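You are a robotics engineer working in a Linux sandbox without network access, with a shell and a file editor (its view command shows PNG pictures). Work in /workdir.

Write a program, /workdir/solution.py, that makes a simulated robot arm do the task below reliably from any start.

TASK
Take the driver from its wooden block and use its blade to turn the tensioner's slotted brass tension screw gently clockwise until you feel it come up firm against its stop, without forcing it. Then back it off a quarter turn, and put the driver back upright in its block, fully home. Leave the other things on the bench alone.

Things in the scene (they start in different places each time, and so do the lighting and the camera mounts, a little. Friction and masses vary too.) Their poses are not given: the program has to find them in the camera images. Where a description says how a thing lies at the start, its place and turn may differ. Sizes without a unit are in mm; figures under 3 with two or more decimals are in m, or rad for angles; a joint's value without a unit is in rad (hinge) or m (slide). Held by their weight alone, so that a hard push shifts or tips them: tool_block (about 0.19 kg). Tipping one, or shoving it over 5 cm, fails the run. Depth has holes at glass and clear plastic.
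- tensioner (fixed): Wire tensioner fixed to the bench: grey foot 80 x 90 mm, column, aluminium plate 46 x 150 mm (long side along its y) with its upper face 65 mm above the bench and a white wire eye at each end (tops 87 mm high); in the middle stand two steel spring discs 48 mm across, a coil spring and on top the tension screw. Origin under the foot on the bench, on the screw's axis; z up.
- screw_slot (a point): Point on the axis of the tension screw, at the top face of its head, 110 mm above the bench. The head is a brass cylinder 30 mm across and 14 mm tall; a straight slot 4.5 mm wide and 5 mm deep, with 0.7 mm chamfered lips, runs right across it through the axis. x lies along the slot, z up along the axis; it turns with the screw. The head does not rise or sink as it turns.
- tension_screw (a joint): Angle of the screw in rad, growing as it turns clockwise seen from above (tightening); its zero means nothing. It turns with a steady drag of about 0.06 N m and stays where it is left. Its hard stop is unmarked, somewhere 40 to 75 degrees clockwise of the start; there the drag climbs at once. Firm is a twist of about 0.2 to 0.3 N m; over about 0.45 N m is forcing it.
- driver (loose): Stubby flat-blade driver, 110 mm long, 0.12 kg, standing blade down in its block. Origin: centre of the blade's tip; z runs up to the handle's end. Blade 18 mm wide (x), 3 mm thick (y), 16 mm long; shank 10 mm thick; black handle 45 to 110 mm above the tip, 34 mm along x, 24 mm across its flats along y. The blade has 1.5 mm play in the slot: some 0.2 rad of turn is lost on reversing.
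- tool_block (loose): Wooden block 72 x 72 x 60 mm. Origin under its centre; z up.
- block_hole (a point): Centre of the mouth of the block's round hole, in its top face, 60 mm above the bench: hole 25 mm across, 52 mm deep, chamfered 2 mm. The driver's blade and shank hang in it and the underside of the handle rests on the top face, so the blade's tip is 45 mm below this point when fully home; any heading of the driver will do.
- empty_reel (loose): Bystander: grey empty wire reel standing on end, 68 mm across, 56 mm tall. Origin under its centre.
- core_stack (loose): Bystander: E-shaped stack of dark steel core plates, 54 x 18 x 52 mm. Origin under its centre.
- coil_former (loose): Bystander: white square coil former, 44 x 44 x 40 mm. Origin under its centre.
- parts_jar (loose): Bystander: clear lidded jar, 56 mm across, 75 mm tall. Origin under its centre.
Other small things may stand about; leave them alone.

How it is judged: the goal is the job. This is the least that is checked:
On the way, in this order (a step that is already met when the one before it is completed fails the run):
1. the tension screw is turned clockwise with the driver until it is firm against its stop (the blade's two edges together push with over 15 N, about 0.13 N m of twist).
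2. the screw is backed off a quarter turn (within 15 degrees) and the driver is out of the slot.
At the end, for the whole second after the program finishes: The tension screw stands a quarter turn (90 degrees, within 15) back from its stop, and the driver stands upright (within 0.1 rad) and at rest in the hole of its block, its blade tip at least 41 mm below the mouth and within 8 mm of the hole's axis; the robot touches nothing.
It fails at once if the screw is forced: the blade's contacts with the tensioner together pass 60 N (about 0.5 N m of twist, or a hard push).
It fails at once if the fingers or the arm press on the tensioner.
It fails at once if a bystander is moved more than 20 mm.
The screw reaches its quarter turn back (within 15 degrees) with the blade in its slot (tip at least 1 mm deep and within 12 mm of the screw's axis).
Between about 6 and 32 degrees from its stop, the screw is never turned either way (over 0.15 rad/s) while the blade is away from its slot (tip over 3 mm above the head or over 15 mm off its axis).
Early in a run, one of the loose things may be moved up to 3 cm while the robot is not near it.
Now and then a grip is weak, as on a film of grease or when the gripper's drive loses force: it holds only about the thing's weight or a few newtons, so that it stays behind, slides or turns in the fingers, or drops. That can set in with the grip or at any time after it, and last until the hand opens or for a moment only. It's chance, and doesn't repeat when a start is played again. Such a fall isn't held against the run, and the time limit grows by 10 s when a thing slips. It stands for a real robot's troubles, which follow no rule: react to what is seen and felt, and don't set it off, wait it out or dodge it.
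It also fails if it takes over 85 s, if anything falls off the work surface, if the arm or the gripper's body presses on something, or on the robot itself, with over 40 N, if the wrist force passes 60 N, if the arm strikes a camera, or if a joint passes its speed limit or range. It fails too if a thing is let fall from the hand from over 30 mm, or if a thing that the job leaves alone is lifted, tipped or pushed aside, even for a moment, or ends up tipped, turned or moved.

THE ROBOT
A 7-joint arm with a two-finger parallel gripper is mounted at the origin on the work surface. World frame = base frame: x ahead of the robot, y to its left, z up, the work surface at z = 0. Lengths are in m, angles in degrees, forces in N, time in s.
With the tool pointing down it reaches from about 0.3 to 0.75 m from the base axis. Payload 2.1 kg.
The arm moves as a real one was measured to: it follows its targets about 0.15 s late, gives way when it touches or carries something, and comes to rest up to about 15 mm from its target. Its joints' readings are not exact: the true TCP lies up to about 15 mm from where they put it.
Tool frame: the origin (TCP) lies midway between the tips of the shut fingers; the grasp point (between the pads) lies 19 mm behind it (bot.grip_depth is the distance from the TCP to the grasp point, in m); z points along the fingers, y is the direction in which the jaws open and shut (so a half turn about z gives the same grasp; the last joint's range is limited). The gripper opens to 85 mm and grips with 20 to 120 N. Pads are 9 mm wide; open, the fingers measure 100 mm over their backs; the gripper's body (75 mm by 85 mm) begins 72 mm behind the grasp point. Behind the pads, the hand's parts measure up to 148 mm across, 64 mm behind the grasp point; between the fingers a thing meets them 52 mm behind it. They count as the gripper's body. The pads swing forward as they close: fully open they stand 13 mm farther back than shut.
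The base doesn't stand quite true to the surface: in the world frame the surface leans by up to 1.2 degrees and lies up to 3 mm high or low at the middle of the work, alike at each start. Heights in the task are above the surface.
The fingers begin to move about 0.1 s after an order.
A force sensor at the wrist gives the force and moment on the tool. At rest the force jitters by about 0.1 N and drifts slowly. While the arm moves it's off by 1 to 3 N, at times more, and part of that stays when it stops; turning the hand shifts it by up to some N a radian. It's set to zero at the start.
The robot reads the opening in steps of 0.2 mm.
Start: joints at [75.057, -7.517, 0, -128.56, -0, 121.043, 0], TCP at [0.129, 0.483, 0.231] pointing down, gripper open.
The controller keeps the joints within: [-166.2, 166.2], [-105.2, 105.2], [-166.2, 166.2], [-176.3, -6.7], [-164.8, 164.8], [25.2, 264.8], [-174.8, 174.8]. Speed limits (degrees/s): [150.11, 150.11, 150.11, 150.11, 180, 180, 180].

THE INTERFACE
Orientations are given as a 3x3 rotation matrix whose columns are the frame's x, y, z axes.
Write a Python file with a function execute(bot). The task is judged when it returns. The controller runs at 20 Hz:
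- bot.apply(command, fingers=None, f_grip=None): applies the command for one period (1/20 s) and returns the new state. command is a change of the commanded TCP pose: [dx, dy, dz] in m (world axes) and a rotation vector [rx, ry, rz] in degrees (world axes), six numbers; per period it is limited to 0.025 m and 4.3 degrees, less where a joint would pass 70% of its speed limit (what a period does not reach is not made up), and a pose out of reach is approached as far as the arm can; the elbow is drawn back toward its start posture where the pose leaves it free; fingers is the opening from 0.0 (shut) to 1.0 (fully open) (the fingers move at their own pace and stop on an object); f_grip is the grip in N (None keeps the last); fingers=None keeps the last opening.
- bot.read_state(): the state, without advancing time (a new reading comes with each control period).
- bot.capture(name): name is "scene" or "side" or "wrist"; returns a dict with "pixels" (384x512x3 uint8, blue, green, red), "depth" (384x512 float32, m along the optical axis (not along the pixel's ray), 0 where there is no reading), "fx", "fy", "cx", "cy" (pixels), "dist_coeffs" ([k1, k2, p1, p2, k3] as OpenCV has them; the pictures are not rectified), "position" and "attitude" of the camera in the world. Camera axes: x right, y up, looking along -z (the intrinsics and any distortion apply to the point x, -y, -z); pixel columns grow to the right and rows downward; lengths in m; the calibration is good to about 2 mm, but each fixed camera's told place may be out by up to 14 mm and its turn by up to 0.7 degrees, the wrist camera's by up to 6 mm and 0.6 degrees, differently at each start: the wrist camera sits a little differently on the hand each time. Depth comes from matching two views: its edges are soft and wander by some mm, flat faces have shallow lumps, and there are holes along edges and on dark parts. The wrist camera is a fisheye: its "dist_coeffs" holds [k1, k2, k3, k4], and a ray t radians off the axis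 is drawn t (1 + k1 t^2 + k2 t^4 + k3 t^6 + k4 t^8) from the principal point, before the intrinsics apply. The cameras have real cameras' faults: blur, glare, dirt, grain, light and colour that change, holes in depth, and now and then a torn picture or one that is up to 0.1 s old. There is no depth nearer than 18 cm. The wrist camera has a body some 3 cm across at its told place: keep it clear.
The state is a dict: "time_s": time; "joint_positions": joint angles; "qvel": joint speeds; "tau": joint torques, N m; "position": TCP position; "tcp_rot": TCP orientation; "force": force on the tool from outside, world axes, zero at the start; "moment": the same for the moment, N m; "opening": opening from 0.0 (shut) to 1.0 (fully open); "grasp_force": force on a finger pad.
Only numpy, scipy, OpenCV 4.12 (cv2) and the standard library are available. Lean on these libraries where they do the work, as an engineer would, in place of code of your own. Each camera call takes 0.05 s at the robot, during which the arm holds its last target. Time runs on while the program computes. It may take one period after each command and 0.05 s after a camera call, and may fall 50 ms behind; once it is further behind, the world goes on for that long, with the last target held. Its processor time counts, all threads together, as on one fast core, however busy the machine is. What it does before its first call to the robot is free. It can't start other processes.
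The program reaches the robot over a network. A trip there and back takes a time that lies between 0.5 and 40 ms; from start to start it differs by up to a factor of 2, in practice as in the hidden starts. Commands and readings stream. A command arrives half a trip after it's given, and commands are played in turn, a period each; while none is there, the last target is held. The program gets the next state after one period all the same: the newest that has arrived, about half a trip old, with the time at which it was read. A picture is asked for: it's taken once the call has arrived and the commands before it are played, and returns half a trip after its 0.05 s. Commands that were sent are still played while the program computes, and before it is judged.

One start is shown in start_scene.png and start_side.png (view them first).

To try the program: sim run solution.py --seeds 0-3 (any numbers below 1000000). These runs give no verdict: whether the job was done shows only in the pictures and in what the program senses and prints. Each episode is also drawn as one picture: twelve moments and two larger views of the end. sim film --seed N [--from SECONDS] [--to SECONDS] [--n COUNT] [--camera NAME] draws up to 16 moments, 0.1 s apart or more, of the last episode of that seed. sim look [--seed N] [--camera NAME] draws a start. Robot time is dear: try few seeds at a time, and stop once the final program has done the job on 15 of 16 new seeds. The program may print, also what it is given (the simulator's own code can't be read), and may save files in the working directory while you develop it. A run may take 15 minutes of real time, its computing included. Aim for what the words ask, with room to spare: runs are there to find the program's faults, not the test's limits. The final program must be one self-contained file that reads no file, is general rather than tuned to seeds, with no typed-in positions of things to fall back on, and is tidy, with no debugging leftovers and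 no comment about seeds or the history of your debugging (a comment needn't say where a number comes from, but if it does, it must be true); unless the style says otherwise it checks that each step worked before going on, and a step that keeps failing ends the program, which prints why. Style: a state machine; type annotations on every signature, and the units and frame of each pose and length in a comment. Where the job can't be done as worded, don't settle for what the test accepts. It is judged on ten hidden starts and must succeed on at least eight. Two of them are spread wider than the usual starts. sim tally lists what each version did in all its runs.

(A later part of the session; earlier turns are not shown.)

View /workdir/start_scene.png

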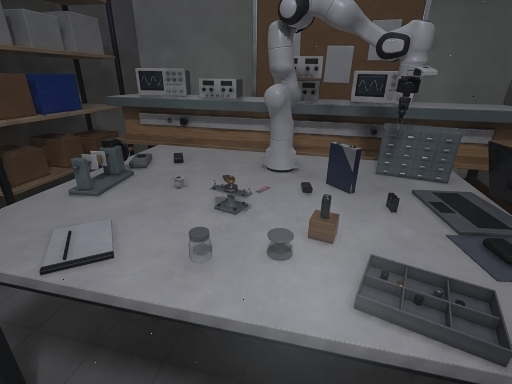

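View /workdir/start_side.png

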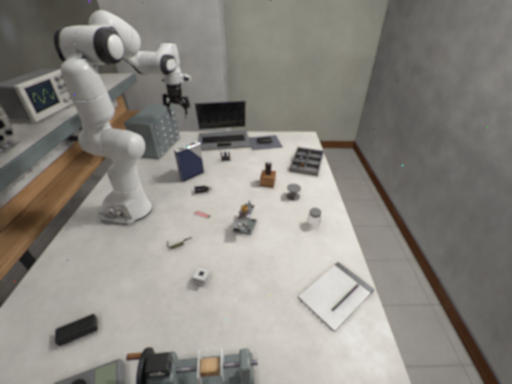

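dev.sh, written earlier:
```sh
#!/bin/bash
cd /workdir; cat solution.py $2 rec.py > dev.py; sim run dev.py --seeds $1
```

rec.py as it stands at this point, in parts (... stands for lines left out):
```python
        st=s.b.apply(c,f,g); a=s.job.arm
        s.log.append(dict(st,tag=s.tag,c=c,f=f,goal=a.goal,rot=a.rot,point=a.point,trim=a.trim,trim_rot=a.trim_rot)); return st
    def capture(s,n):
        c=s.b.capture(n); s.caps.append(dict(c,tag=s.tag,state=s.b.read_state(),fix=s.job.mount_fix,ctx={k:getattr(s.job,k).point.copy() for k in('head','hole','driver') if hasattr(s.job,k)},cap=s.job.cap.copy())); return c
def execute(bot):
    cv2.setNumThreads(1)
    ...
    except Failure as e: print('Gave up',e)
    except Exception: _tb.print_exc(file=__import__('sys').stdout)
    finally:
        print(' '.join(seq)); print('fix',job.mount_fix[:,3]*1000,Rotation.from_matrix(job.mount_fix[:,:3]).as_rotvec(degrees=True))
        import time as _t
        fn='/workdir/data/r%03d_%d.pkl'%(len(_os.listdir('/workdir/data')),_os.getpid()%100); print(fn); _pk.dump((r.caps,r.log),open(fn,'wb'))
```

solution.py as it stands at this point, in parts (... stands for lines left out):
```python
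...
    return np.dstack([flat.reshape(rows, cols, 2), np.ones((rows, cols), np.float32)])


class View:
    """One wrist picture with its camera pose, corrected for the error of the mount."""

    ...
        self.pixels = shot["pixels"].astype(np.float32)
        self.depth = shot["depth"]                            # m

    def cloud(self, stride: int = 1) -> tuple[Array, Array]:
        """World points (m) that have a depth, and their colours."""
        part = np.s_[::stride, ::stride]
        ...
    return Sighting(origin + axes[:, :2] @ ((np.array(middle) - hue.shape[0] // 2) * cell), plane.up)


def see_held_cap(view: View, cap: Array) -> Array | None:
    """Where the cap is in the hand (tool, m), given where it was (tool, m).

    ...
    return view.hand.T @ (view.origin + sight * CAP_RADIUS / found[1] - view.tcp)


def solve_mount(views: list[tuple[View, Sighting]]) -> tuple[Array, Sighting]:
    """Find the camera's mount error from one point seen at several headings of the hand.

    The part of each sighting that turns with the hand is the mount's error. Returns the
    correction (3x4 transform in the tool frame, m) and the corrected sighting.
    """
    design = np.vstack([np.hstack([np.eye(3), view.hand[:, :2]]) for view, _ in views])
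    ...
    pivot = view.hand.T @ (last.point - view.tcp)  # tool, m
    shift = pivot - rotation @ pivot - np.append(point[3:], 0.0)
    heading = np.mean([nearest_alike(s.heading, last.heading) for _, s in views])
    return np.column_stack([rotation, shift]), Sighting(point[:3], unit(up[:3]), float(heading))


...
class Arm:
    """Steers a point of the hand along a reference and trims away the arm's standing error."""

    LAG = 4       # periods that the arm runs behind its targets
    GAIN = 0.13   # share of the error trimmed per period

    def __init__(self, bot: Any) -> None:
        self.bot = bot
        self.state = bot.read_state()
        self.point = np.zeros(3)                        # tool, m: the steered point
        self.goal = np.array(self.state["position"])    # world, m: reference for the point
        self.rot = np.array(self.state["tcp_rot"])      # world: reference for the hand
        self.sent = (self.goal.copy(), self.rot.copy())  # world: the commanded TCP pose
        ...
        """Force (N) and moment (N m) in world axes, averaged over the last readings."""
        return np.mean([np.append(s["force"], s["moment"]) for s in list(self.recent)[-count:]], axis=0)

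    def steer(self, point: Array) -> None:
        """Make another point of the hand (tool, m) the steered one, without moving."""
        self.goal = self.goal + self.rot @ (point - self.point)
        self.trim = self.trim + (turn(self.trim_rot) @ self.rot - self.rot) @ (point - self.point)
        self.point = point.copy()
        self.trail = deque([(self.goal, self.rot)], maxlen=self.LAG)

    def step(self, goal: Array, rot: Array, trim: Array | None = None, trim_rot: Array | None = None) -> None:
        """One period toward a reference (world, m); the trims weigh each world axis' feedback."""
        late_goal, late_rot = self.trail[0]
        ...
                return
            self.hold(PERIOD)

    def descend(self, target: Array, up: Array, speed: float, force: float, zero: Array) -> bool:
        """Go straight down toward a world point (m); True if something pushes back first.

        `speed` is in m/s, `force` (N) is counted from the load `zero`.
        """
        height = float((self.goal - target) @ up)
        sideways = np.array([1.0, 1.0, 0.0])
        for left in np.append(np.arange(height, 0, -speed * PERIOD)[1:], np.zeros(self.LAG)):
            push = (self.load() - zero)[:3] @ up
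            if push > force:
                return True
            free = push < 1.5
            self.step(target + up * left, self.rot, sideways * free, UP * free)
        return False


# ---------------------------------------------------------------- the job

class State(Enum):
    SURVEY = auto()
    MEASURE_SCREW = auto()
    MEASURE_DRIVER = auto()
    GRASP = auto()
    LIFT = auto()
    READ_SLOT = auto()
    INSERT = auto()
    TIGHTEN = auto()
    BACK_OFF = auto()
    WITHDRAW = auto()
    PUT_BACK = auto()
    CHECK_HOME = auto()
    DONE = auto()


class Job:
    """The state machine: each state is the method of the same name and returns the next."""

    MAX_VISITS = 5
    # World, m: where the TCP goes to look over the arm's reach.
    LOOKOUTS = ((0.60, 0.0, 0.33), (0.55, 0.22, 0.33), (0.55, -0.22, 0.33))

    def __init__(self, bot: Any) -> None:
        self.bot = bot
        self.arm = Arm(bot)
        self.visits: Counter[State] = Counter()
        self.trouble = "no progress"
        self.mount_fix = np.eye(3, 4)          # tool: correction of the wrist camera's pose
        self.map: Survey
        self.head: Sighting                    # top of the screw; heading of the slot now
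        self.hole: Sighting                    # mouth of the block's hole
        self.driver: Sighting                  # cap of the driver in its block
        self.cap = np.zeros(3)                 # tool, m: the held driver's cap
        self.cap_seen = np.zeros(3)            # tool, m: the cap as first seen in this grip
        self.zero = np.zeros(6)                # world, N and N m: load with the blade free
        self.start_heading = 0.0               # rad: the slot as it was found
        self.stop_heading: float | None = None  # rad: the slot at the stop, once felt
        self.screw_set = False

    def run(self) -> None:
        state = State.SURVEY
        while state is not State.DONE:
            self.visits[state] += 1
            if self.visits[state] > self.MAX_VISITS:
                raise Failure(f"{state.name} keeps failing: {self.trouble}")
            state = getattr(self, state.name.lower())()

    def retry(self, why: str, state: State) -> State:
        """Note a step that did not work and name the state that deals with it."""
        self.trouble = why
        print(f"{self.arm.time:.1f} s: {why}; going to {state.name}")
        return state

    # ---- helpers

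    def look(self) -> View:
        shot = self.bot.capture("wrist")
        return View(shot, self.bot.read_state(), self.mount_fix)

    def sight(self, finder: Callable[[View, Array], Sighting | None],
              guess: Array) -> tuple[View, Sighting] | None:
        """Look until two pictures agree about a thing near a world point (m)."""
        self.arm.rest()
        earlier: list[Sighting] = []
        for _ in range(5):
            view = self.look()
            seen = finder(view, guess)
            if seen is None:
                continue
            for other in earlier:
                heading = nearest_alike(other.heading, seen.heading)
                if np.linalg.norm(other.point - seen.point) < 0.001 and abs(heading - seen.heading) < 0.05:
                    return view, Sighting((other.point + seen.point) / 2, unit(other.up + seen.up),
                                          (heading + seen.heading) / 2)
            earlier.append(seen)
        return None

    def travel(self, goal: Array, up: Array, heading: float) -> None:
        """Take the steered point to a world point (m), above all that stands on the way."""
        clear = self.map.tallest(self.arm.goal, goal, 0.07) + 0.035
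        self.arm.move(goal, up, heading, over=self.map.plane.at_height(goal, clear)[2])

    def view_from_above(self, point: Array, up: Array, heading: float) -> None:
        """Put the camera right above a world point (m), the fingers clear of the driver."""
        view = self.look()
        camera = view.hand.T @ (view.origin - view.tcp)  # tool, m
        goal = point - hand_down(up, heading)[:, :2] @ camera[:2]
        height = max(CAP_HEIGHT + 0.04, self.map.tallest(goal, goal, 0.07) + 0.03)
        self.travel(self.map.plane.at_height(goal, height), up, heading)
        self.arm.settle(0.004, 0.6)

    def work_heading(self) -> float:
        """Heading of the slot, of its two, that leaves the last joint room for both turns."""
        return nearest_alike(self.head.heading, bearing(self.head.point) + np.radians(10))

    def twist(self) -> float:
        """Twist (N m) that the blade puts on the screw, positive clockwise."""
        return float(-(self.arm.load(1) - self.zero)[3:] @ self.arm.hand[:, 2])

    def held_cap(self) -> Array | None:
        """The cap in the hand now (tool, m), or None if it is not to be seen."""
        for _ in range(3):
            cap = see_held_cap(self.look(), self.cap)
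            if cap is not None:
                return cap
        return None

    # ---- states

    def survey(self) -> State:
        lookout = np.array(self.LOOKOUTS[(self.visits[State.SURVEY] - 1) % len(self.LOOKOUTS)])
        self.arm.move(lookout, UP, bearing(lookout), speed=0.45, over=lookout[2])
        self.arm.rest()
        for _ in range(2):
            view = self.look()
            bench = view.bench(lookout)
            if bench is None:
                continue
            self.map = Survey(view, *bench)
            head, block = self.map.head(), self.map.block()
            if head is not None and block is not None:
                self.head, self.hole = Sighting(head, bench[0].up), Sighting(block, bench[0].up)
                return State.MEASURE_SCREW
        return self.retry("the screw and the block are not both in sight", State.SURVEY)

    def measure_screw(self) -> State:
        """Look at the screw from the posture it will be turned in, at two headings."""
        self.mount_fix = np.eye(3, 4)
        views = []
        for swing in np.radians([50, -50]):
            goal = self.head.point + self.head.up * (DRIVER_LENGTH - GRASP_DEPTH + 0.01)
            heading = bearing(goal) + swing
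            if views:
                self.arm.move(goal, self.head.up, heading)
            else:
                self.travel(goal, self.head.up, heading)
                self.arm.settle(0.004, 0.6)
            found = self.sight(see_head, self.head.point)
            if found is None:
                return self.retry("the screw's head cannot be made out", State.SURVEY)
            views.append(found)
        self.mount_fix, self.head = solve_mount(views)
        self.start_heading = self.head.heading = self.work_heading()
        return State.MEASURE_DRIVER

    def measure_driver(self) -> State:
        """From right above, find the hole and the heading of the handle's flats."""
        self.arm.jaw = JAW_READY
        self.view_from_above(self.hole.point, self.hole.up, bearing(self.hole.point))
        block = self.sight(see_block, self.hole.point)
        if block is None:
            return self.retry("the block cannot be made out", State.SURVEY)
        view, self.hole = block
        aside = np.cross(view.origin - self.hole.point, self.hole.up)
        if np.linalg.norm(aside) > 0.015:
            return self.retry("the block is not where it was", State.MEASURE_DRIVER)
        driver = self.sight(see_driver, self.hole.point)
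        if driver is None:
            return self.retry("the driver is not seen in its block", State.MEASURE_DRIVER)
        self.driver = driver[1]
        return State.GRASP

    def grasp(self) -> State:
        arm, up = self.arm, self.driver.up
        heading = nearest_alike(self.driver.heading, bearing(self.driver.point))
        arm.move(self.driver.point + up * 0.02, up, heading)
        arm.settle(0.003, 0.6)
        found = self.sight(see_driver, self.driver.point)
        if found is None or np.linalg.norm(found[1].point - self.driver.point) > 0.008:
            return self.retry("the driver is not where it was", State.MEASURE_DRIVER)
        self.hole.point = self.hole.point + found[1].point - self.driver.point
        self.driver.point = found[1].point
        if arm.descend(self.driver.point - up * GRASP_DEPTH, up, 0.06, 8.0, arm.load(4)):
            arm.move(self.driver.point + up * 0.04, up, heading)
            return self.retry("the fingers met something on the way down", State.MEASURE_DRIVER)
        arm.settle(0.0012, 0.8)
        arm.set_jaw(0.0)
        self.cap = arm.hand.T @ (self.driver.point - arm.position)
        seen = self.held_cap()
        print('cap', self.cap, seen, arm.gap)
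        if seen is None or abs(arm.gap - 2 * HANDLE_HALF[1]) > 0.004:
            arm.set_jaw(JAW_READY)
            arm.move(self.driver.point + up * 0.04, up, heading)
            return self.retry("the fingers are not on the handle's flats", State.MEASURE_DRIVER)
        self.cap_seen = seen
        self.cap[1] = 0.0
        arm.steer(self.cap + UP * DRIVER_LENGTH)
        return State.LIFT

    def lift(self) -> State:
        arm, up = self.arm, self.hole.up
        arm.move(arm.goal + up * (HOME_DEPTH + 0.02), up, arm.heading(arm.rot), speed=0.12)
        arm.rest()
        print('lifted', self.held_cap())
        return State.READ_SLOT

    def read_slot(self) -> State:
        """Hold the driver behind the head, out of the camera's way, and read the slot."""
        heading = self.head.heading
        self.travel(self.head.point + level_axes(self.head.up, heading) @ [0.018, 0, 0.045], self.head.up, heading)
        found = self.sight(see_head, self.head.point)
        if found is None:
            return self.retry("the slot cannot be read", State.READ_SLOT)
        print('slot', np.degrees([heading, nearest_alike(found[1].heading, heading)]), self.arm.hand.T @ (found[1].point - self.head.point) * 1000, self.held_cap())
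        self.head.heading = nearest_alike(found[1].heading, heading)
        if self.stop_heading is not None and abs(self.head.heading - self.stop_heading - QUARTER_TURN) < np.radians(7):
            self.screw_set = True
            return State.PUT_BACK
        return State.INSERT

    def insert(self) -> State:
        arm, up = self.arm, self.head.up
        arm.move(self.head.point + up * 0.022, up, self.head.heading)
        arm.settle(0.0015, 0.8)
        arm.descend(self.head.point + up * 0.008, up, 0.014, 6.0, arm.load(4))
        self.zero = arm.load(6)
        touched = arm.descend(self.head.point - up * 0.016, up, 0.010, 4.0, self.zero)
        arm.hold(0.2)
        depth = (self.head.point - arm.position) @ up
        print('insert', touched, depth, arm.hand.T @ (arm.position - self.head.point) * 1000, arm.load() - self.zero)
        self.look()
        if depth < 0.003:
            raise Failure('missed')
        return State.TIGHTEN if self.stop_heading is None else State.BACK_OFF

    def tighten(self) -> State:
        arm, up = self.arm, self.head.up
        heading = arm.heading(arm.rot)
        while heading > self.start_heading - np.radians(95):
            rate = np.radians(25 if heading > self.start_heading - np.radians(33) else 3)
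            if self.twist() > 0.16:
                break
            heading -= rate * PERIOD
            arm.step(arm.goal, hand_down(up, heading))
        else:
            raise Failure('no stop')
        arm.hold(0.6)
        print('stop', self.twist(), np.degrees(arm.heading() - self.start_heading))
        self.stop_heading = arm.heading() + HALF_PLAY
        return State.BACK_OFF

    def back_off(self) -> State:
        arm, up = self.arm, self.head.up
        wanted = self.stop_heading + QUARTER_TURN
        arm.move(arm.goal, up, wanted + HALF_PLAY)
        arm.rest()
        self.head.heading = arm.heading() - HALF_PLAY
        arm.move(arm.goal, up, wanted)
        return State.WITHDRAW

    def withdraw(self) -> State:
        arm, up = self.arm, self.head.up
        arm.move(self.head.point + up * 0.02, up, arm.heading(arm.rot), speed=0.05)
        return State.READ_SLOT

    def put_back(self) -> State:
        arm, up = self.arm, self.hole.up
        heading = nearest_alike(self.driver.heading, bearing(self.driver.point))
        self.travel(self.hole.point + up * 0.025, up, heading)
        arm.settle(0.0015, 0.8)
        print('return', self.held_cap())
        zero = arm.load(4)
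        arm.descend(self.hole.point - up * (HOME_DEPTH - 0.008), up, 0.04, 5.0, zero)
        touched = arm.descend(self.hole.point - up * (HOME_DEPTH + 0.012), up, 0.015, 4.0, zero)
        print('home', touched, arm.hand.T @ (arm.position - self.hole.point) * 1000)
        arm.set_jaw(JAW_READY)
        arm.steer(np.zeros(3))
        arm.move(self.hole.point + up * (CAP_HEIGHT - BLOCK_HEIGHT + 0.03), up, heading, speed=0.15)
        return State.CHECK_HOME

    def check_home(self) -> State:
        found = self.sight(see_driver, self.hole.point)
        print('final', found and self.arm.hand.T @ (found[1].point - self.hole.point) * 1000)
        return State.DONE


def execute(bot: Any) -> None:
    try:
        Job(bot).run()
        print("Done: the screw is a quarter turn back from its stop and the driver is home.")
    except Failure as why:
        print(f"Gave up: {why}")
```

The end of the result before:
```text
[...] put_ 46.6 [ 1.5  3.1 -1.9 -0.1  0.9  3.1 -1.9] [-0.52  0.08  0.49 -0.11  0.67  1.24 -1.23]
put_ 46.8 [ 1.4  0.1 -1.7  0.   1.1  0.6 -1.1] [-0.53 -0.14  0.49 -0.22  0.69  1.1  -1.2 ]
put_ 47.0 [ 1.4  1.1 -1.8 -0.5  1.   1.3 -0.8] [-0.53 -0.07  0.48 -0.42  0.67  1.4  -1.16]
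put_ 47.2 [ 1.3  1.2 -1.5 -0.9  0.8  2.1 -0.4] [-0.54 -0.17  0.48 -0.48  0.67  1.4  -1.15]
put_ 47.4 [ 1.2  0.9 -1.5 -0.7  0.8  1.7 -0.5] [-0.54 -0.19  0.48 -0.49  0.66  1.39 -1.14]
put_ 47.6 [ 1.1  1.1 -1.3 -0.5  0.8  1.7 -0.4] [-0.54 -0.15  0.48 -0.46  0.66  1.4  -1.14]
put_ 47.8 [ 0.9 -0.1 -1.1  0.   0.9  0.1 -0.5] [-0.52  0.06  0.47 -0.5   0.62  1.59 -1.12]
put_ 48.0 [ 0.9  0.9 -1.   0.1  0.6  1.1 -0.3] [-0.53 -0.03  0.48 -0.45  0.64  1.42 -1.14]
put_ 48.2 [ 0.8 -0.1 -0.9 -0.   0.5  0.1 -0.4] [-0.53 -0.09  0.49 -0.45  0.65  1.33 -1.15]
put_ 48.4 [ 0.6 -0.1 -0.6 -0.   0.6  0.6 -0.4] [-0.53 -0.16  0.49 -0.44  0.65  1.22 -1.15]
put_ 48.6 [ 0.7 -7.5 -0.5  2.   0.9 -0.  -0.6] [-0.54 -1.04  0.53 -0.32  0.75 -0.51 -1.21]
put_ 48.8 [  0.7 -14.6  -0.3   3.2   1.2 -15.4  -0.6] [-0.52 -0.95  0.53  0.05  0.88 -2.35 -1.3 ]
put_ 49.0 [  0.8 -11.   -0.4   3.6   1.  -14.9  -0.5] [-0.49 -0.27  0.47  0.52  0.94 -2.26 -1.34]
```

```bash
cd /workdir; python3 - <<'E'
s=open('solution.py').read()
def rep(a,b,cnt=1):
    global s
    assert s.count(a)>=1,a
    s=s.replace(a,b) if cnt==0 else s.replace(a,b,cnt)
def between(a,b,new):
    global s
    i=s.index(a); j=s.index(b,i); s=s[:i]+new+s[j:]

between('class View:','    def cloud(','''def pose(rotation: Array, position: Array) -> Array:
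    """4x4 transform of an orientation and a position (m)."""
    return np.vstack([np.column_stack([rotation, position]), [0, 0, 0, 1]])


class View:
    """One wrist picture with the poses of the hand and of the camera that took it."""

    def __init__(self, shot: dict[str, Any], mount: Array, mount_fix: Array) -> None:
        """`mount` is the camera's told pose and `mount_fix` its correction (4x4, tool, m)."""
        hand = pose(shot["attitude"], shot["position"]) @ np.linalg.inv(mount)
        camera = hand @ mount_fix @ mount
        self.tcp, self.hand = hand[:3, 3], hand[:3, :3]  # world, m
        self.origin = camera[:3, 3]                      # world, m
        self.axes = camera[:3, :3] * [1, -1, -1]         # world; right, down, ahead
        self.lens = (shot["fx"], shot["fy"], shot["cx"], shot["cy"], *shot["dist_coeffs"])
        self.pixels = shot["pixels"].astype(np.float32)
        self.depth = shot["depth"]                       # m

''')
rep("correction (3x4 transform in the tool frame, m)","correction (4x4, tool, m)")
rep("return np.column_stack([rotation, shift]), Sighting","return pose(rotation, shift), Sighting")
between('def see_held_cap','def solve_mount','''def see_held_cap(view: View, cap: Array) -> tuple[Array, float] | None:
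    """The cap in the hand, as it shows on the plane across the tool through `cap` (tool, m).

    Returns its centre on that plane (tool, m) and its radius there (m).
    """
    flat = view.flatten(view.tcp + view.hand @ cap, view.hand, 0.035)
    found = find_cap(flat, (0.0064, 0.0058, 0.0053, 0.0048, 0.0044))
    return None if found is None else (cap + np.append(found[0], 0.0), found[1])


''')
between('    LAG = 4','    def __init__(self, bot: Any) -> None:\n        self.bot = bot\n        self.state','''    LAG = 4            # periods that the arm runs behind its targets
    GAIN = 0.13        # share of the error trimmed per period
    LEVER = 0.25       # m from the force sensor to the blade's tip
    # Joint friction: what the trim has to change by when the hand stops sinking and rises.
    RISE_REACH = -0.008  # m, away from the base
    RISE_PITCH = 0.033   # rad, about the level axis to the left of that

''')
between('    def steer(','    def step(','''    def steer(self, point: Array) -> None:
        """Steer another point of the hand (tool, m) from where it is now; the command stays."""
        self.point = point.copy()
        self.goal = self.position
        self.trim = self.sent[0] + self.sent[1] @ point - self.goal
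        self.trail = deque([(self.goal, self.rot)], maxlen=self.LAG)

''')
between('    def descend(','# ---------------------------------------------------------------- the job','''    def descend(self, target: Array, up: Array, speed: float, force: float, zero: Array) -> bool:
        """Go straight down toward a world point (m); True if something pushes back first.

        `speed` is in m/s; `force` (N) is counted from the load `zero`.
        """
        height = float((self.goal - target) @ up)
        for left in np.append(np.arange(height, 0, -speed * PERIOD)[1:], np.zeros(self.LAG)):
            push = (self.load() - zero)[:3] @ up
            if push > force:
                return True
            self.step(target + up * left, self.rot, (1 - UP) * (push < 1.5), UP * (push < 1.5))
        return False

    def unload(self, up: Array) -> None:
        """After sinking, take up the joints' friction the other way, ready to rise."""
        self.steer(self.point)
        outward = level_axes(UP, bearing(self.goal))
        push = self.trim @ up
        for _ in range(3):
            self.trim = self.trim + (outward[:, 0] * self.RISE_REACH - up * min(push, 0.0)) / 3
            self.trim_rot = self.trim_rot + outward[:, 1] * self.RISE_PITCH / 3
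            self.hold(PERIOD)

    def rise(self, height: float, up: Array, speed: float) -> None:
        """Go straight up by a height (m) at a speed (m/s)."""
        count = int(np.ceil(height / (speed * PERIOD)))
        for _ in range(count):
            self.step(self.goal + up * height / count, self.rot, 1 - UP)

    def sideways(self, zero: Array, up: Array) -> Array:
        """Level force (world, N) on the blade; the moment tells it better than the force does."""
        return np.cross(up, (self.load() - zero)[3:]) / self.LEVER

    def give(self, zero: Array, up: Array, press: float) -> Array:
        """Shift (world, m) for one period that yields sideways and presses down with `press` N."""
        side = self.sideways(zero, up)
        side *= max(0.0, 1 - 0.8 / (np.linalg.norm(side) + 1e-9))
        return 0.00012 * side + 0.00008 * up * ((self.load() - zero)[:3] @ up - press)


''')
between('class State(Enum)','def execute(','''class State(Enum):
    SURVEY = auto()
    MEASURE_SCREW = auto()
    MEASURE_DRIVER = auto()
    GRASP = auto()
    LIFT = auto()
    READ_SLOT = auto()
    AIM = auto()
    SEAT = auto()
    REGRIP = auto()
    TIGHTEN = auto()
    BACK_OFF = auto()
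    WITHDRAW = auto()
    FIND_HOLE = auto()
    PUT_BACK = auto()
    CHECK_HOME = auto()
    FIND_FALLEN = auto()
    DONE = auto()


class Dropped(Exception):
    """The driver is no longer in the hand."""


class Job:
    """The state machine: each state is the method of the same name and returns the next."""

    MAX_VISITS = 6
    # World, m: where the TCP goes to look over the arm's reach.
    LOOKOUTS = ((0.60, 0.0, 0.33), (0.55, 0.22, 0.33), (0.55, -0.22, 0.33))

    def __init__(self, bot: Any) -> None:
        self.bot = bot
        self.arm = Arm(bot)
        self.visits: Counter[State] = Counter()
        self.trouble = "no progress"
        shot, state = bot.capture("wrist"), bot.read_state()
        # 4x4, tool, m: the wrist camera's told pose, and the correction found for it.
        self.mount = (np.linalg.inv(pose(state["tcp_rot"], state["position"]))
                      @ pose(shot["attitude"], shot["position"]))
        self.mount_fix = np.eye(4)
        self.map: Survey
        self.head: Sighting                     # top of the screw; heading of the slot now
        self.hole: Sighting                     # mouth of the block's hole
        self.driver: Sighting                   # cap of the driver in its block
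        self.block_shift = np.zeros(3)          # world, m: grasping posture less viewing posture
        self.cap = np.zeros(3)                  # tool, m: the cap as it was gripped
        self.cap_look = (np.zeros(3), 0.0)      # tool, m: its centre and radius as seen then
        self.grip_gap = 0.0                     # m between the pads on a good grip
        self.slipped = False                    # the present grip has given way
        self.zero = np.zeros(6)                 # world, N and N m: load with the blade free
        self.start_heading = 0.0                # rad: the slot as it was found
        self.stop_heading: float | None = None  # rad: the slot at the stop, once felt
        self.screw_set = False

    def run(self) -> None:
        state = State.SURVEY
        while state is not State.DONE:
            self.visits[state] += 1
            if self.visits[state] > self.MAX_VISITS:
                raise Failure(f"{state.name} keeps failing: {self.trouble}")
            try:
                state = getattr(self, state.name.lower())()
            except Dropped:
                state = self.retry("the driver has left the hand", State.FIND_FALLEN)

    def retry(self, why: str, state: State) -> State:
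        """Note a step that did not work and name the state that deals with it."""
        self.trouble = why
        print(f"{self.arm.time:.1f} s: {why}; going to {state.name}")
        return state

    # ---- looking and moving

    def look(self) -> View:
        return View(self.bot.capture("wrist"), self.mount, self.mount_fix)

    @property
    def camera(self) -> Array:
        """Position of the wrist camera, tool, m."""
        return (self.mount_fix @ self.mount)[:3, 3]

    def sight(self, finder: Callable[[View, Array], Sighting | None],
              guess: Array) -> tuple[View, Sighting] | None:
        """Look until two pictures agree about a thing near a world point (m)."""
        self.arm.rest()
        earlier: list[Sighting] = []
        for _ in range(5):
            view = self.look()
            seen = finder(view, guess)
            if seen is None:
                continue
            for other in earlier:
                heading = nearest_alike(other.heading, seen.heading)
                if np.linalg.norm(other.point - seen.point) < 0.001 and abs(heading - seen.heading) < 0.05:
                    return view, Sighting((other.point + seen.point) / 2, unit(other.up + seen.up),
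                                          (heading + seen.heading) / 2)
            earlier.append(seen)
        return None

    def travel(self, goal: Array, up: Array, heading: float) -> None:
        """Take the steered point to a world point (m), above all that stands on the way."""
        clear = self.map.tallest(self.arm.goal, goal, 0.07) + 0.035
        self.arm.move(goal, up, heading, over=self.map.plane.at_height(goal, clear)[2])

    def sight_block(self, height: float) -> tuple[View, Sighting] | None:
        """Look at the block from right above, the steered point at least at a height (m)."""
        for _ in range(3):
            up, heading = self.hole.up, bearing(self.hole.point)
            goal = self.hole.point - hand_down(up, heading)[:, :2] @ self.camera[:2]
            goal = self.map.plane.at_height(goal, max(height, self.map.tallest(goal, goal, 0.07) + 0.03))
            self.travel(goal, up, heading)
            found = self.sight(see_block, self.hole.point)
            if found is None:
                return None
            view, self.hole = found
            if np.linalg.norm(np.cross(view.origin - self.hole.point, up)) < 0.018:
                return found
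        return None

    # ---- the grip

    def look_at_cap(self) -> tuple[Array, float] | None:
        for _ in range(3):
            seen = see_held_cap(self.look(), self.cap)
            if seen is not None:
                return seen
        return None

    def take_grip(self, cap: Callable[[], Array]) -> bool:
        """Close on the handle and note how it sits; `cap` gives the cap's place (tool, m)."""
        arm = self.arm
        arm.set_jaw(0.0)
        self.cap = cap() * [1, 0, 1]
        seen = self.look_at_cap()
        print('grip', self.cap * 1000, seen, arm.gap, arm.state['grasp_force'])
        if seen is None or abs(arm.gap - 2 * HANDLE_HALF[1]) > 0.004:
            return False
        self.cap_look, self.grip_gap, self.slipped = seen, arm.gap, False
        arm.steer(self.cap + UP * DRIVER_LENGTH)
        return self.grip_feels_firm()

    def grip_feels_firm(self) -> bool:
        if self.arm.gap < 0.012:
            raise Dropped
        return self.arm.state["grasp_force"] > GRIP_FORCE / 2 and abs(self.arm.gap - self.grip_gap) < 0.0012

    def check_grip(self) -> bool:
        """Whether the grip has held so far. If the driver has moved in it, steer its new tip."""
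        self.slipped |= not self.grip_feels_firm()
        seen = self.look_at_cap()
        if seen is not None and np.linalg.norm(seen[0] - self.cap_look[0]) > 0.0012:
            seen = self.look_at_cap()
        print('check', seen and ((seen[0] - self.cap_look[0]) * 1000, seen[1] / self.cap_look[1]), self.arm.state['grasp_force'])
        if seen is not None and np.linalg.norm(seen[0] - self.cap_look[0]) > 0.0012:
            self.slipped = True
            # The driver slides along its axis, so the cap is where the line of sight meets it.
            stretch = (self.cap_look[0] - self.camera)[0] / (seen[0] - self.camera)[0]
            slide = (stretch - 1) * (self.cap - self.camera)[2]
            self.arm.steer(self.cap + UP * (DRIVER_LENGTH + slide))
        return not self.slipped

    def let_go(self) -> None:
        """Open the hand on the driver in its block and rise clear of it."""
        arm, up = self.arm, self.hole.up
        arm.steer(np.zeros(3))
        arm.set_jaw(JAW_READY)
        arm.unload(up)
        arm.move(arm.goal + up * (CAP_HEIGHT - BLOCK_HEIGHT + 0.025 - (arm.goal - self.hole.point) @ up),
                 up, arm.heading(arm.rot), speed=0.15)

    # ---- the blade in the slot

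    def twist(self, count: int = 2) -> float:
        """Twist (N m) that the blade puts on the screw, positive clockwise."""
        return float(-(self.arm.load(count) - self.zero)[3:] @ self.arm.hand[:, 2])

    def blade_depth(self) -> float:
        """Depth (m) of the blade's tip below the top of the head."""
        return float((self.head.point - self.arm.position) @ self.head.up)

    def turn_blade(self, rate: float, press: float = 2.0, shift: Array | float = 0.0) -> None:
        """One period of turning (rad/s), pressing (N) and yielding, plus a shift (world, m)."""
        arm, up = self.arm, self.head.up
        give = arm.give(self.zero, up, press)
        if self.blade_depth() > SLOT_DEPTH + 0.003:
            give -= up * min(give @ up, 0.0)
        arm.step(arm.goal + give + shift, hand_down(up, arm.heading(arm.rot) + rate * PERIOD))

    def turn_hand_to(self, heading: float) -> bool:
        """Turn the blade in the slot until the hand has a heading; False on a jam or weak grip."""
        arm = self.arm
        way, rate = np.sign(heading - arm.heading()), 0.0
        for _ in range(140):
            left = (heading - arm.heading()) * way
            if left < np.radians(0.7):
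                return True
            if not self.grip_feels_firm() or -way * self.twist() > FIRM_TWIST:
                break
            rate = min(rate + 0.15, np.radians(55), 2.2 * left + np.radians(3))
            self.turn_blade(way * rate)
        return False

    def feel_for_slot(self) -> bool:
        """Slide the blade to and fro across the head, rocking it, until it drops in."""
        arm = self.arm
        side = level_axes(self.head.up, self.head.heading)[:, 1]
        clock = 0.0
        for reach in (0.002, -0.002, 0.004, -0.004, 0.001):  # m
            for _ in range(36):
                if self.blade_depth() > 0.003:
                    return True
                if ((arm.position - self.head.point) @ side / reach > 1
                        or -np.sign(reach) * arm.sideways(self.zero, self.head.up) @ side > 3.5):
                    break
                self.turn_blade(0.55 * np.cos(7 * clock), 5.0, side * np.sign(reach) * 0.0006)
                clock += PERIOD
        return False

    # ---- states

    def survey(self) -> State:
        lookout = np.array(self.LOOKOUTS[(self.visits[State.SURVEY] - 1) % len(self.LOOKOUTS)])
        self.arm.move(lookout, UP, bearing(lookout), speed=0.45, over=lookout[2])
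        self.arm.rest()
        for _ in range(2):
            view = self.look()
            bench = view.bench(lookout)
            if bench is None:
                continue
            self.map = Survey(view, *bench)
            head, block = self.map.head(), self.map.block()
            if head is not None and block is not None:
                self.head, self.hole = Sighting(head, bench[0].up), Sighting(block, bench[0].up)
                return State.MEASURE_SCREW
        return self.retry("the screw and the block are not both in sight", State.SURVEY)

    def measure_screw(self) -> State:
        """Look at the screw from the posture it will be turned in, at two headings."""
        self.mount_fix = np.eye(4)
        views = []
        goal = self.head.point + self.head.up * (DRIVER_LENGTH - GRASP_DEPTH + 0.01)
        for swing in np.radians([50, -50]):
            self.travel(goal, self.head.up, bearing(goal) + swing)
            found = self.sight(see_head, self.head.point)
            if found is None:
                return self.retry("the screw's head cannot be made out", State.SURVEY)
            views.append(found)
        self.mount_fix, self.head = solve_mount(views)
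        # Of the slot's two headings, take the one that leaves the last joint room for both turns.
        self.head.heading = nearest_alike(self.head.heading, bearing(goal) + np.radians(10))
        self.start_heading = self.head.heading
        return State.MEASURE_DRIVER

    def measure_driver(self) -> State:
        """From right above, find the hole and the heading of the handle's flats."""
        self.arm.jaw = JAW_READY
        if self.sight_block(CAP_HEIGHT + 0.04) is None:
            return self.retry("the block cannot be made out", State.SURVEY)
        found = self.sight(see_driver, self.hole.point)
        if found is None:
            return self.retry("the driver is not seen in its block", State.MEASURE_DRIVER)
        self.driver = found[1]
        return State.GRASP

    def grasp(self) -> State:
        arm, up = self.arm, self.driver.up
        heading = nearest_alike(self.driver.heading, bearing(self.driver.point))
        arm.move(self.driver.point + up * 0.02, up, heading)
        arm.settle(0.003, 0.5)
        found = self.sight(see_driver, self.driver.point)
        if found is None or np.linalg.norm(found[1].point - self.driver.point) > 0.008:
            return self.retry("the driver is not where it was", State.MEASURE_DRIVER)
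        self.block_shift = found[1].point - self.driver.point
        self.hole.point = self.hole.point + self.block_shift
        self.driver.point = found[1].point
        if arm.descend(self.driver.point - up * GRASP_DEPTH, up, 0.06, 8.0, arm.load(4)):
            self.let_go()
            return self.retry("the fingers met something on the way down", State.MEASURE_DRIVER)
        arm.settle(0.0015, 0.6)
        if not self.take_grip(lambda: arm.hand.T @ (self.driver.point - arm.state["position"])):
            self.let_go()
            return self.retry("no firm grip on the handle's flats", State.MEASURE_DRIVER)
        return State.LIFT

    def lift(self) -> State:
        """Draw the driver out, making sure that it comes along while it is still in the hole."""
        arm, up = self.arm, self.hole.up
        arm.unload(up)
        for height in (0.016, 0.022):  # m
            arm.rise(height, up, 0.045)
            if not self.check_grip():
                arm.steer(self.cap + UP * DRIVER_LENGTH)
                arm.descend(self.hole.point - up * HOME_DEPTH, up, 0.04, 5.0, arm.load(4))
                self.let_go()
                return self.retry("the driver slipped in the fingers", State.MEASURE_DRIVER)
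        arm.rise(0.022, up, 0.06)
        return State.FIND_HOLE if self.screw_set else State.READ_SLOT

    def read_slot(self) -> State:
        """Hold the driver behind the head, out of the camera's way, and read the slot."""
        up, heading = self.head.up, self.head.heading
        self.travel(self.head.point + level_axes(up, heading) @ [0.02, 0, 0.045], up, heading)
        found = self.sight(see_head, self.head.point)
        self.check_grip()
        if found is None:
            return self.retry("the slot cannot be read", State.READ_SLOT)
        print('slot', np.degrees([heading, nearest_alike(found[1].heading, heading)]), self.arm.hand.T @ (found[1].point - self.head.point) * 1000)
        self.head.heading = nearest_alike(found[1].heading, heading)
        if self.stop_heading is None:
            return State.AIM
        error = self.head.heading - self.stop_heading - QUARTER_TURN
        if abs(error) > np.radians(7):
            return self.retry(f"the screw is {np.degrees(error):.0f} degrees off its mark", State.AIM)
        self.screw_set = True
        return State.FIND_HOLE

    def aim(self) -> State:
        """Bring the blade just above the slot, in line with it."""
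        arm, up = self.arm, self.head.up
        arm.move(self.head.point + up * 0.026, up, self.head.heading)
        arm.settle(0.002, 0.6)
        self.check_grip()
        arm.descend(self.head.point + up * 0.007, up, 0.016, 6.0, arm.load(4))
        self.zero = arm.load(6)
        return State.SEAT

    def seat(self) -> State:
        """Lower the blade to the floor of the slot."""
        arm, up = self.arm, self.head.up
        arm.descend(self.head.point - up * (SLOT_DEPTH + 0.008), up, 0.011, 3.0, self.zero)
        arm.hold(0.15)
        print('seat', arm.hand.T @ (arm.position - self.head.point) * 1000, arm.load() - self.zero)
        firm = self.check_grip()
        if self.blade_depth() < 0.003 and not self.feel_for_slot() and firm:
            arm.unload(up)
            arm.rise(0.02, up, 0.04)
            return self.retry("the blade did not find the slot", State.READ_SLOT)
        if not firm:
            return self.retry("the driver slipped in the fingers", State.REGRIP)
        return State.TIGHTEN if self.stop_heading is None else State.BACK_OFF

    def regrip(self) -> State:
        """With the driver standing in the slot, ease the fingers off it and take it anew."""
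        arm, up = self.arm, self.head.up
        tip = self.cap * [1, 0, 0] + UP * (DRIVER_LENGTH - GRASP_DEPTH)  # tool, m
        floor = self.head.point - up * SLOT_DEPTH                        # world, m
        arm.steer(tip)
        arm.set_jaw(2 * HANDLE_HALF[1] + 0.008)
        arm.move(floor, up, self.head.heading, speed=0.05)
        arm.settle(0.001, 1.0)
        self.zero = arm.load(4)
        found = self.look_at_cap()
        if found is None:
            raise Dropped

        def cap() -> Array:
            """On the line of sight to the cap, a driver's length above the slot's floor."""
            depth = (arm.hand.T @ (floor - arm.state["position"]))[2] - DRIVER_LENGTH
            sight = found[0] - self.cap_look[0] + self.cap - self.camera
            return self.camera + sight * (depth - self.camera[2]) / sight[2]

        if not self.take_grip(cap):
            return self.retry("no firm grip on the handle's flats", State.REGRIP)
        return State.SEAT

    def tighten(self) -> State:
        """Turn clockwise, ever slower as the twist grows, until the screw is firm."""
        arm = self.arm
        while self.twist(3) < FIRM_TWIST:
            turned = self.start_heading - arm.heading(arm.rot)
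            if not self.grip_feels_firm():
                return self.retry("the grip gave way in turning", State.REGRIP)
            self.head.heading = min(self.head.heading, arm.heading() + HALF_PLAY)
            if turned > np.radians(98):
                self.head.heading = self.start_heading - np.radians(45)
                return self.retry("no stop was felt", State.WITHDRAW)
            brisk = turned < np.radians(34) and self.twist() < 0.15
            self.turn_blade(-np.radians(25 if brisk else np.clip(32 * (0.26 - self.twist()), 1, 6)))
        arm.hold(0.25)
        print('stop', self.twist(4), np.degrees(arm.heading() - self.start_heading), arm.load(4) - self.zero)
        self.head.heading = arm.heading() + HALF_PLAY
        if not self.check_grip():
            return self.retry("the driver slipped in the fingers", State.REGRIP)
        self.stop_heading = self.head.heading
        return State.BACK_OFF

    def back_off(self) -> State:
        """Turn the slot to a quarter turn from the stop, then centre the blade in its play."""
        arm = self.arm
        wanted = self.stop_heading + QUARTER_TURN
        way = np.sign(wanted - self.head.heading)
        arrived = self.turn_hand_to(wanted + way * HALF_PLAY)
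        self.head.heading += way * max(0.0, way * (arm.heading() - self.head.heading) - HALF_PLAY)
        if not (arrived and self.turn_hand_to(self.head.heading + way * 0.02) and self.check_grip()):
            return self.retry("the grip gave way in backing off", State.REGRIP)
        return State.WITHDRAW

    def withdraw(self) -> State:
        """Lift the blade out, making sure that the driver comes along."""
        arm, up = self.arm, self.head.up
        arm.unload(up)
        arm.rise(0.016, up, 0.03)
        if not self.check_grip():
            return self.retry("the driver stayed behind", State.SEAT)
        return State.READ_SLOT

    def find_hole(self) -> State:
        if self.sight_block(BLOCK_HEIGHT + 0.05) is None:
            return self.retry("the block cannot be made out", State.FIND_HOLE)
        self.hole.point = self.hole.point + self.block_shift
        return State.PUT_BACK

    def put_back(self) -> State:
        """Lower the driver into the hole until its handle rests on the block."""
        arm, up = self.arm, self.hole.up
        heading = bearing(self.hole.point)
        self.check_grip()
        for along in (0.0, 0.005, -0.005, 0.010, -0.010):  # m along the blade
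            mouth = self.hole.point + level_axes(up, heading)[:, 0] * along
            arm.move(mouth + up * 0.018, up, heading)
            arm.settle(0.002, 0.8)
            self.check_grip()
            zero = arm.load(4)
            if not (arm.descend(mouth - up * 0.008, up, 0.025, 4.0, zero)
                    or arm.descend(mouth - up * (HOME_DEPTH - 0.006), up, 0.05, 5.0, zero)):
                arm.descend(mouth - up * (HOME_DEPTH + 0.007), up, 0.018, 3.0, zero)
            print('home', arm.hand.T @ (arm.position - self.hole.point) * 1000)
            self.check_grip()
            if (self.hole.point - arm.position) @ up > HOME_DEPTH - 0.012:
                self.let_go()
                return State.CHECK_HOME
            arm.unload(up)
        return self.retry("the blade did not find the hole", State.FIND_HOLE)

    def check_home(self) -> State:
        found = self.sight(see_driver, self.hole.point)
        print('final', found and self.arm.hand.T @ (found[1].point - self.hole.point) * 1000)
        if found is None:
            return self.retry("the driver is not seen in its block", State.FIND_FALLEN)
        if np.linalg.norm(np.cross(found[1].point - self.hole.point, self.hole.up)) > 0.009:
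            return self.retry("the driver stands askew", State.MEASURE_DRIVER)
        return State.DONE

    def find_fallen(self) -> State:
        self.arm.move(self.arm.goal + UP * .1, UP, self.arm.heading(self.arm.rot))
        self.arm.rest(); self.look()
        raise Failure("dropped")


''')
rep("def execute(bot: Any) -> None:\n","def execute(bot: Any) -> None:\n    cv2.setNumThreads(1)\n")
open('solution.py','w').write(s)
r=open('rec.py').read()
r=r.replace("fix=s.job.mount_fix,ctx={k:getattr(s.job,k).point.copy() for k in('head','hole','driver') if hasattr(s.job,k)},cap=s.job.cap.copy())); return c","fix=s.job.mount_fix,mount=s.job.mount,ctx={k:getattr(s.job,k).point.copy() for k in('head','hole','driver') if hasattr(s.job,k)},cap=s.job.cap.copy())) if s.job else 0; return c")
r=r.replace("job.mount_fix[:,3]","job.mount_fix[:3,3]").replace("job.mount_fix[:,:3]","job.mount_fix[:3,:3]")
r=r.replace("fn='/workdir/data/r%03d_%d.pkl'%(len(_os.listdir('/workdir/data')),_os.getpid()%100)","fn='/workdir/data/r%d.pkl'%(abs(hash(r.log[-1]['position'].tobytes()))%100000)")
open('rec.py','w').write(r)
E
./dev.sh 2-5
```

```text
seed 2: ran (50.69 s, 0.81 s of it while the program computed)
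  peaks (forces smoothed over 0.04 s; joint_speed as a share of its limit): {'wrist_N': 4.86, 'joint_speed': 0.44}
  printed:
    grip [ -1.6954   0.     -51.6371] (array([-0.0022, -0.0004, -0.0516]), np.float64(0.005978829730487758)) 0.022057201405152223 78.25608605482557
    check (array([0.013 , 0.0232, 0.    ]), np.float64(1.0003340013454363)) 78.28598960008094
    check (array([ 0.0135, -0.001 ,  0.    ]), np.float64(1.0009056046241867)) 78.31586694334874
    check (array([ 0.1517, -0.021 ,  0.    ]), np.float64(0.9661298636374263)) 78.59554132656967
    slot [75.7463 75.3751] [-0.1292  0.7573 -0.1616]
    check (array([ 0.1544, -0.0193,  0.    ]), np.float64(0.9680783112876441)) 78.59997345291049
    seat [-0.0006  0.4902  4.9268] [-0.8048 -0.1791  4.6244 -0.1204  0.3158  0.0091]
    check (array([ 0.1743, -0.033 ,  0.    ]), np.float64(0.9648542587620218)) 79.09457405685316
    stop 0.2525899923868045 -78.01938109844352 [-1.0608 -0.918   1.9939 -0.1415  0.0937  0.2474]
    check (array([-0.0009, -0.0088,  0.    ]), np.float64(1.0184066983558169)) 79.07238791852421
    check (array([0.1748, 0.0197, 0.    ]), np.float64(0.9716144618457871)) 78.83835072683269
    check (array([0.172 , 0.0164, 0.    ]), np.float64(0.9711559488626866)) 78.7420339832488
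    check (array([0.1755, 0.0425, 0.    ]), np.float64(0.9725464334010734)) 78.73835454827258
    slot [93.1185 94.7648] [ 0.0339  0.6907 -0.4273]
    check (array([-0.0784, -0.0017,  0.    ]), np.float64(1.0210678598585414)) 78.60699449950516
    check (array([-0.0586, -0.0282,  0.    ]), np.float64(1.019660374025381)) 78.59966936649471
    home [-0.0972  0.1207 45.065 ]
    check (array([-0.0294, -0.0134,  0.    ]), np.float64(1.0202824950374743)) 79.16029690280993
    final [  0.0492   1.2522 -65.0752]
    DONE
    survey@0.0 measure_screw@3.3 measure_driver@8.3 grasp@11.3 lift@15.4 read_slot@17.1 aim@20.1 seat@22.8 tighten@24.7 back_off@34.1 withdraw@37.4 read_slot@38.2 find_hole@39.3 put_back@42.8 check_home@48.7
    fix [-4.241   0.0097  0.0041] [-0.2913  0.0189  0.    ]
    /workdir/data/r71805.pkl
seed 3: stopped at 56.70 s: the program stopped with an error, or used up its computing time (56.7 s, 0.61 s of it while the program computed)
  peaks (forces smoothed over 0.04 s; joint_speed as a share of its limit): {'wrist_N': 7.42, 'joint_speed': 0.44}
  printed:
    Traceback (most recent call last):
      File "/workdir/dev.py", line 1108, in execute
        fn='/workdir/data/r%d.pkl'%(abs(hash(r.log[-1]['position'].tobytes()))%100000); print(fn); _pk.dump((r.caps,r.log),open(fn,'wb'))
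                                                                                                   ~~~~~~~~^^^^^^^^^^^^^^^^^^^^^^^^^^^^^^
    OSError: [Errno 27] File too large
    grip [ -0.9257   0.     -51.2027] None 0.02230503512880562 78.21240025922634
    16.8 s: no firm grip on the handle's flats; going to MEASURE_DRIVER
    grip [ -0.593    0.     -51.2824] (array([ 0.0001,  0.0003, -0.0513]), np.float64(0.003863541460273817)) 0.02230503512880562 78.6994264302848
    check None 78.68888160122879
    check (array([ 0.2477, -0.2085,  0.    ]), np.float64(0.9420241080559801)) 78.68904626535368
    check (array([-2.4215, -0.3761,  0.    ]), np.float64(1.48819461913359)) 78.46199228031765
    slot [-93.4121 -93.4995] [1.0605 0.2192 0.1634]
    check (array([-2.4189, -0.3689,  0.    ]), np.float64(1.486537646884388)) 78.47850709993509
    seat [ 0.0155 -0.631   8.493 ] [-0.01    0.2862  1.2932  0.014   0.0869 -0.0098]
    check (array([-2.4187, -0.3667,  0.    ]), np.float64(1.4885382647135421)) 78.86616842919466
    32.6 s: the driver slipped in the fingers; going to REGRIP
    grip [ -2.913    0.     -52.2413] (array([-0.0029, -0.0001, -0.0522]), np.float64(0.005765376224163876)) 0.02230503512880562 78.39412192187255
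    seat [-0.0989 -0.2161  5.1825] [-0.5986  0.6878  4.596   0.2143  0.1939 -0.0021]
    check (array([0.0334, 0.0049, 0.    ]), np.float64(1.0019747808557715)) 78.39213009206304
    stop 0.26438349292736907 -61.802155843662 [-0.2783  0.6238  1.9888 -0.032   0.0106  0.264 ]
    check (array([-0.0284,  0.1105,  0.    ]), np.float64(1.0097455727076687)) 79.02646475823872
    check (array([-0.0015, -0.1596,  0.    ]), np.float64(1.0189172587549042)) 78.68417643734361
    check (array([-0.0503, -0.1173,  0.    ]), np.float64(1.0187472402736972)) 78.38889652104942
    check (array([-0.0267, -0.1306,  0.    ]), np.float64(1.02207416155427)) 78.35357231173629
    slot [-59.6965 -56.7777] [1.0967 0.7405 0.0909]
    check (array([ 0.253 , -0.0843,  0.    ]), np.float64(0.9805912976966851)) 78.28390580163659
    check (array([ 0.2824, -0.0649,  0.    ]), np.float64(0.9822380661717065)) 78.29347860253328
    home [-0.1885  0.2721 45.027 ]
    check None 79.2843625562642
    final [  1.9964   1.7486 -65.1605]
    DONE
    survey@0.0 measure_screw@3.4 measure_driver@8.4 grasp@11.1 measure_driver@16.8 grasp@18.7 lift@23.2 read_slot@25.1 aim@27.7 seat@30.5 regrip@32.6 seat@34.6 tighten@35.2 back_off@41.9 withdraw@45.2 read_slot@46.0 find_hole@47.3 put_back@50.2 check_home@56.2
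    fix [ 0.7532 -0.9829 -0.0253] [ 0.2467 -0.1912  0.    ]
    /workdir/data/r51158.pkl
seed 4: ran (50.81 s, 0.79 s of it while the program computed)
  peaks (forces smoothed over 0.04 s; joint_speed as a share of its limit): {'wrist_N': 4.23, 'joint_speed': 0.44}
  printed:
    grip [ -1.3068   0.     -51.6457] (array([-0.002 , -0.0002, -0.0516]), np.float64(0.005819032348448893)) 0.022057201405152223 78.27508769393233
    check (array([0.0027, 0.013 , 0.    ]), np.float64(0.9990353979310166)) 78.28474727302648
    check (array([ 0.0101, -0.0164,  0.    ]), np.float64(0.9975940891362252)) 78.29380777109947
    check (array([ 0.1131, -0.1494,  0.    ]), np.float64(1.0182364964317725)) 78.49127703329202
    slot [71.5348 70.8152] [-0.4092  0.9358 -0.3363]
    check (array([ 0.1413, -0.1447,  0.    ]), np.float64(1.01509226206981)) 78.50246440020499
    seat [0.2553 0.3497 5.225 ] [-0.7867 -0.1558  4.0645 -0.0294  0.2783 -0.0011]
    check (array([ 0.189 , -0.1603,  0.    ]), np.float64(1.012084650735836)) 78.93279451902046
    stop 0.2518143965167343 -73.87828731929203 [-0.8014  1.0398  3.1028 -0.1992  0.4251  0.2379]
    check (array([1.1102, 0.2166, 0.    ]), np.float64(0.8852194727076649)) 78.87452611985964
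    check (array([ 0.2084, -0.1938,  0.    ]), np.float64(1.0214414406632846)) 78.74553725072929
    check (array([ 0.197 , -0.1897,  0.    ]), np.float64(1.0185505704610633)) 78.55243008056277
    check (array([ 0.197 , -0.1931,  0.    ]), np.float64(1.0260210337215594)) 78.58609272491776
    slot [92.9301 93.5813] [-0.321   0.7465 -0.5496]
    check (array([-0.0448, -0.0201,  0.    ]), np.float64(1.0147281294313526)) 78.48861286908803
    check (array([-0.0481, -0.0145,  0.    ]), np.float64(1.0081532226833434)) 78.48901276519229
    home [-0.5415  0.155  45.3288]
    check (array([0.0223, 0.0189, 0.    ]), np.float64(1.0074024422186116)) 79.63923952162205
    final [ -0.0416   1.3676 -64.8655]
    DONE
    survey@0.0 measure_screw@3.3 measure_driver@8.1 grasp@11.4 lift@15.4 read_slot@17.0 aim@20.6 seat@23.3 tighten@25.3 back_off@33.9 withdraw@37.1 read_slot@37.9 find_hole@39.1 put_back@43.1 check_home@49.0
    fix [ 1.9575 -1.0912  0.0179] [ 0.1163 -0.1683  0.    ]
    /workdir/data/r97176.pkl
seed 5: ran (52.3 s, 0.78 s of it while the program computed)
  peaks (forces smoothed over 0.04 s; joint_speed as a share of its limit): {'wrist_N': 8.63, 'joint_speed': 0.44}
  printed:
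    grip [ -0.4974   0.     -51.1821] (array([-0.0023,  0.0001, -0.0512]), np.float64(0.0056265549345632755)) 0.022057201405152223 78.88776254942059
    check (array([-0.0119,  0.0092,  0.    ]), np.float64(0.9997671174283955)) 78.84717176493723
    check (array([-0.0116, -0.0068,  0.    ]), np.float64(0.9995941648827249)) 78.82246659231896
    check (array([-0.1566,  0.226 ,  0.    ]), np.float64(1.0045390100803389)) 78.52479372661037
    slot [-91.2188 -91.0337] [0.9625 0.4164 0.2292]
    check (array([-0.1767,  0.2085,  0.    ]), np.float64(1.0039583074845366)) 78.52790725897648
    seat [ 0.5233 -0.8551  5.0478] [-0.4947  0.5395  4.3439  0.1058  0.1715  0.021 ]
    check (array([-0.1258,  0.192 ,  0.    ]), np.float64(1.0049448014784366)) 78.86041775658668
    stop 0.24981309935961418 -79.65338264340896 [-1.9445  0.5746  2.0517  0.0793  0.1729  0.2486]
    check None 78.96885397095048
    check None 78.80987169774016
    check (array([18.7831, -8.332 ,  0.    ]), np.float64(1.2889263218931073)) 78.65945745455974
    41.6 s: the driver stayed behind; going to SEAT
    seat [ -2.0416   2.9419 -23.8687] [-0.2468  0.4745  3.5319  0.1071  0.0697  0.0152]
    check None 78.99427405252936
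    47.7 s: the driver slipped in the fingers; going to REGRIP
    49.5 s: the driver has left the hand; going to FIND_FALLEN
    Gave up dropped
    survey@0.0 measure_screw@3.5 measure_driver@8.8 grasp@12.5 lift@17.6 read_slot@19.2 aim@22.5 seat@25.3 tighten@27.1 back_off@37.3 withdraw@40.7 seat@41.6 regrip@47.7 find_fallen@49.5
    fix [ 4.6787  0.6035 -0.0027] [-0.0642 -0.0005  0.    ]
    /workdir/data/r95026.pkl
seed 2 drawn, picture: /workdir/pics/film_7_2.png
seed 3 drawn, picture: /workdir/pics/film_7_3.png
seed 4 drawn, picture: /workdir/pics/film_7_4.png
seed 5 drawn, picture: /workdir/pics/film_7_5.png
4 run
```

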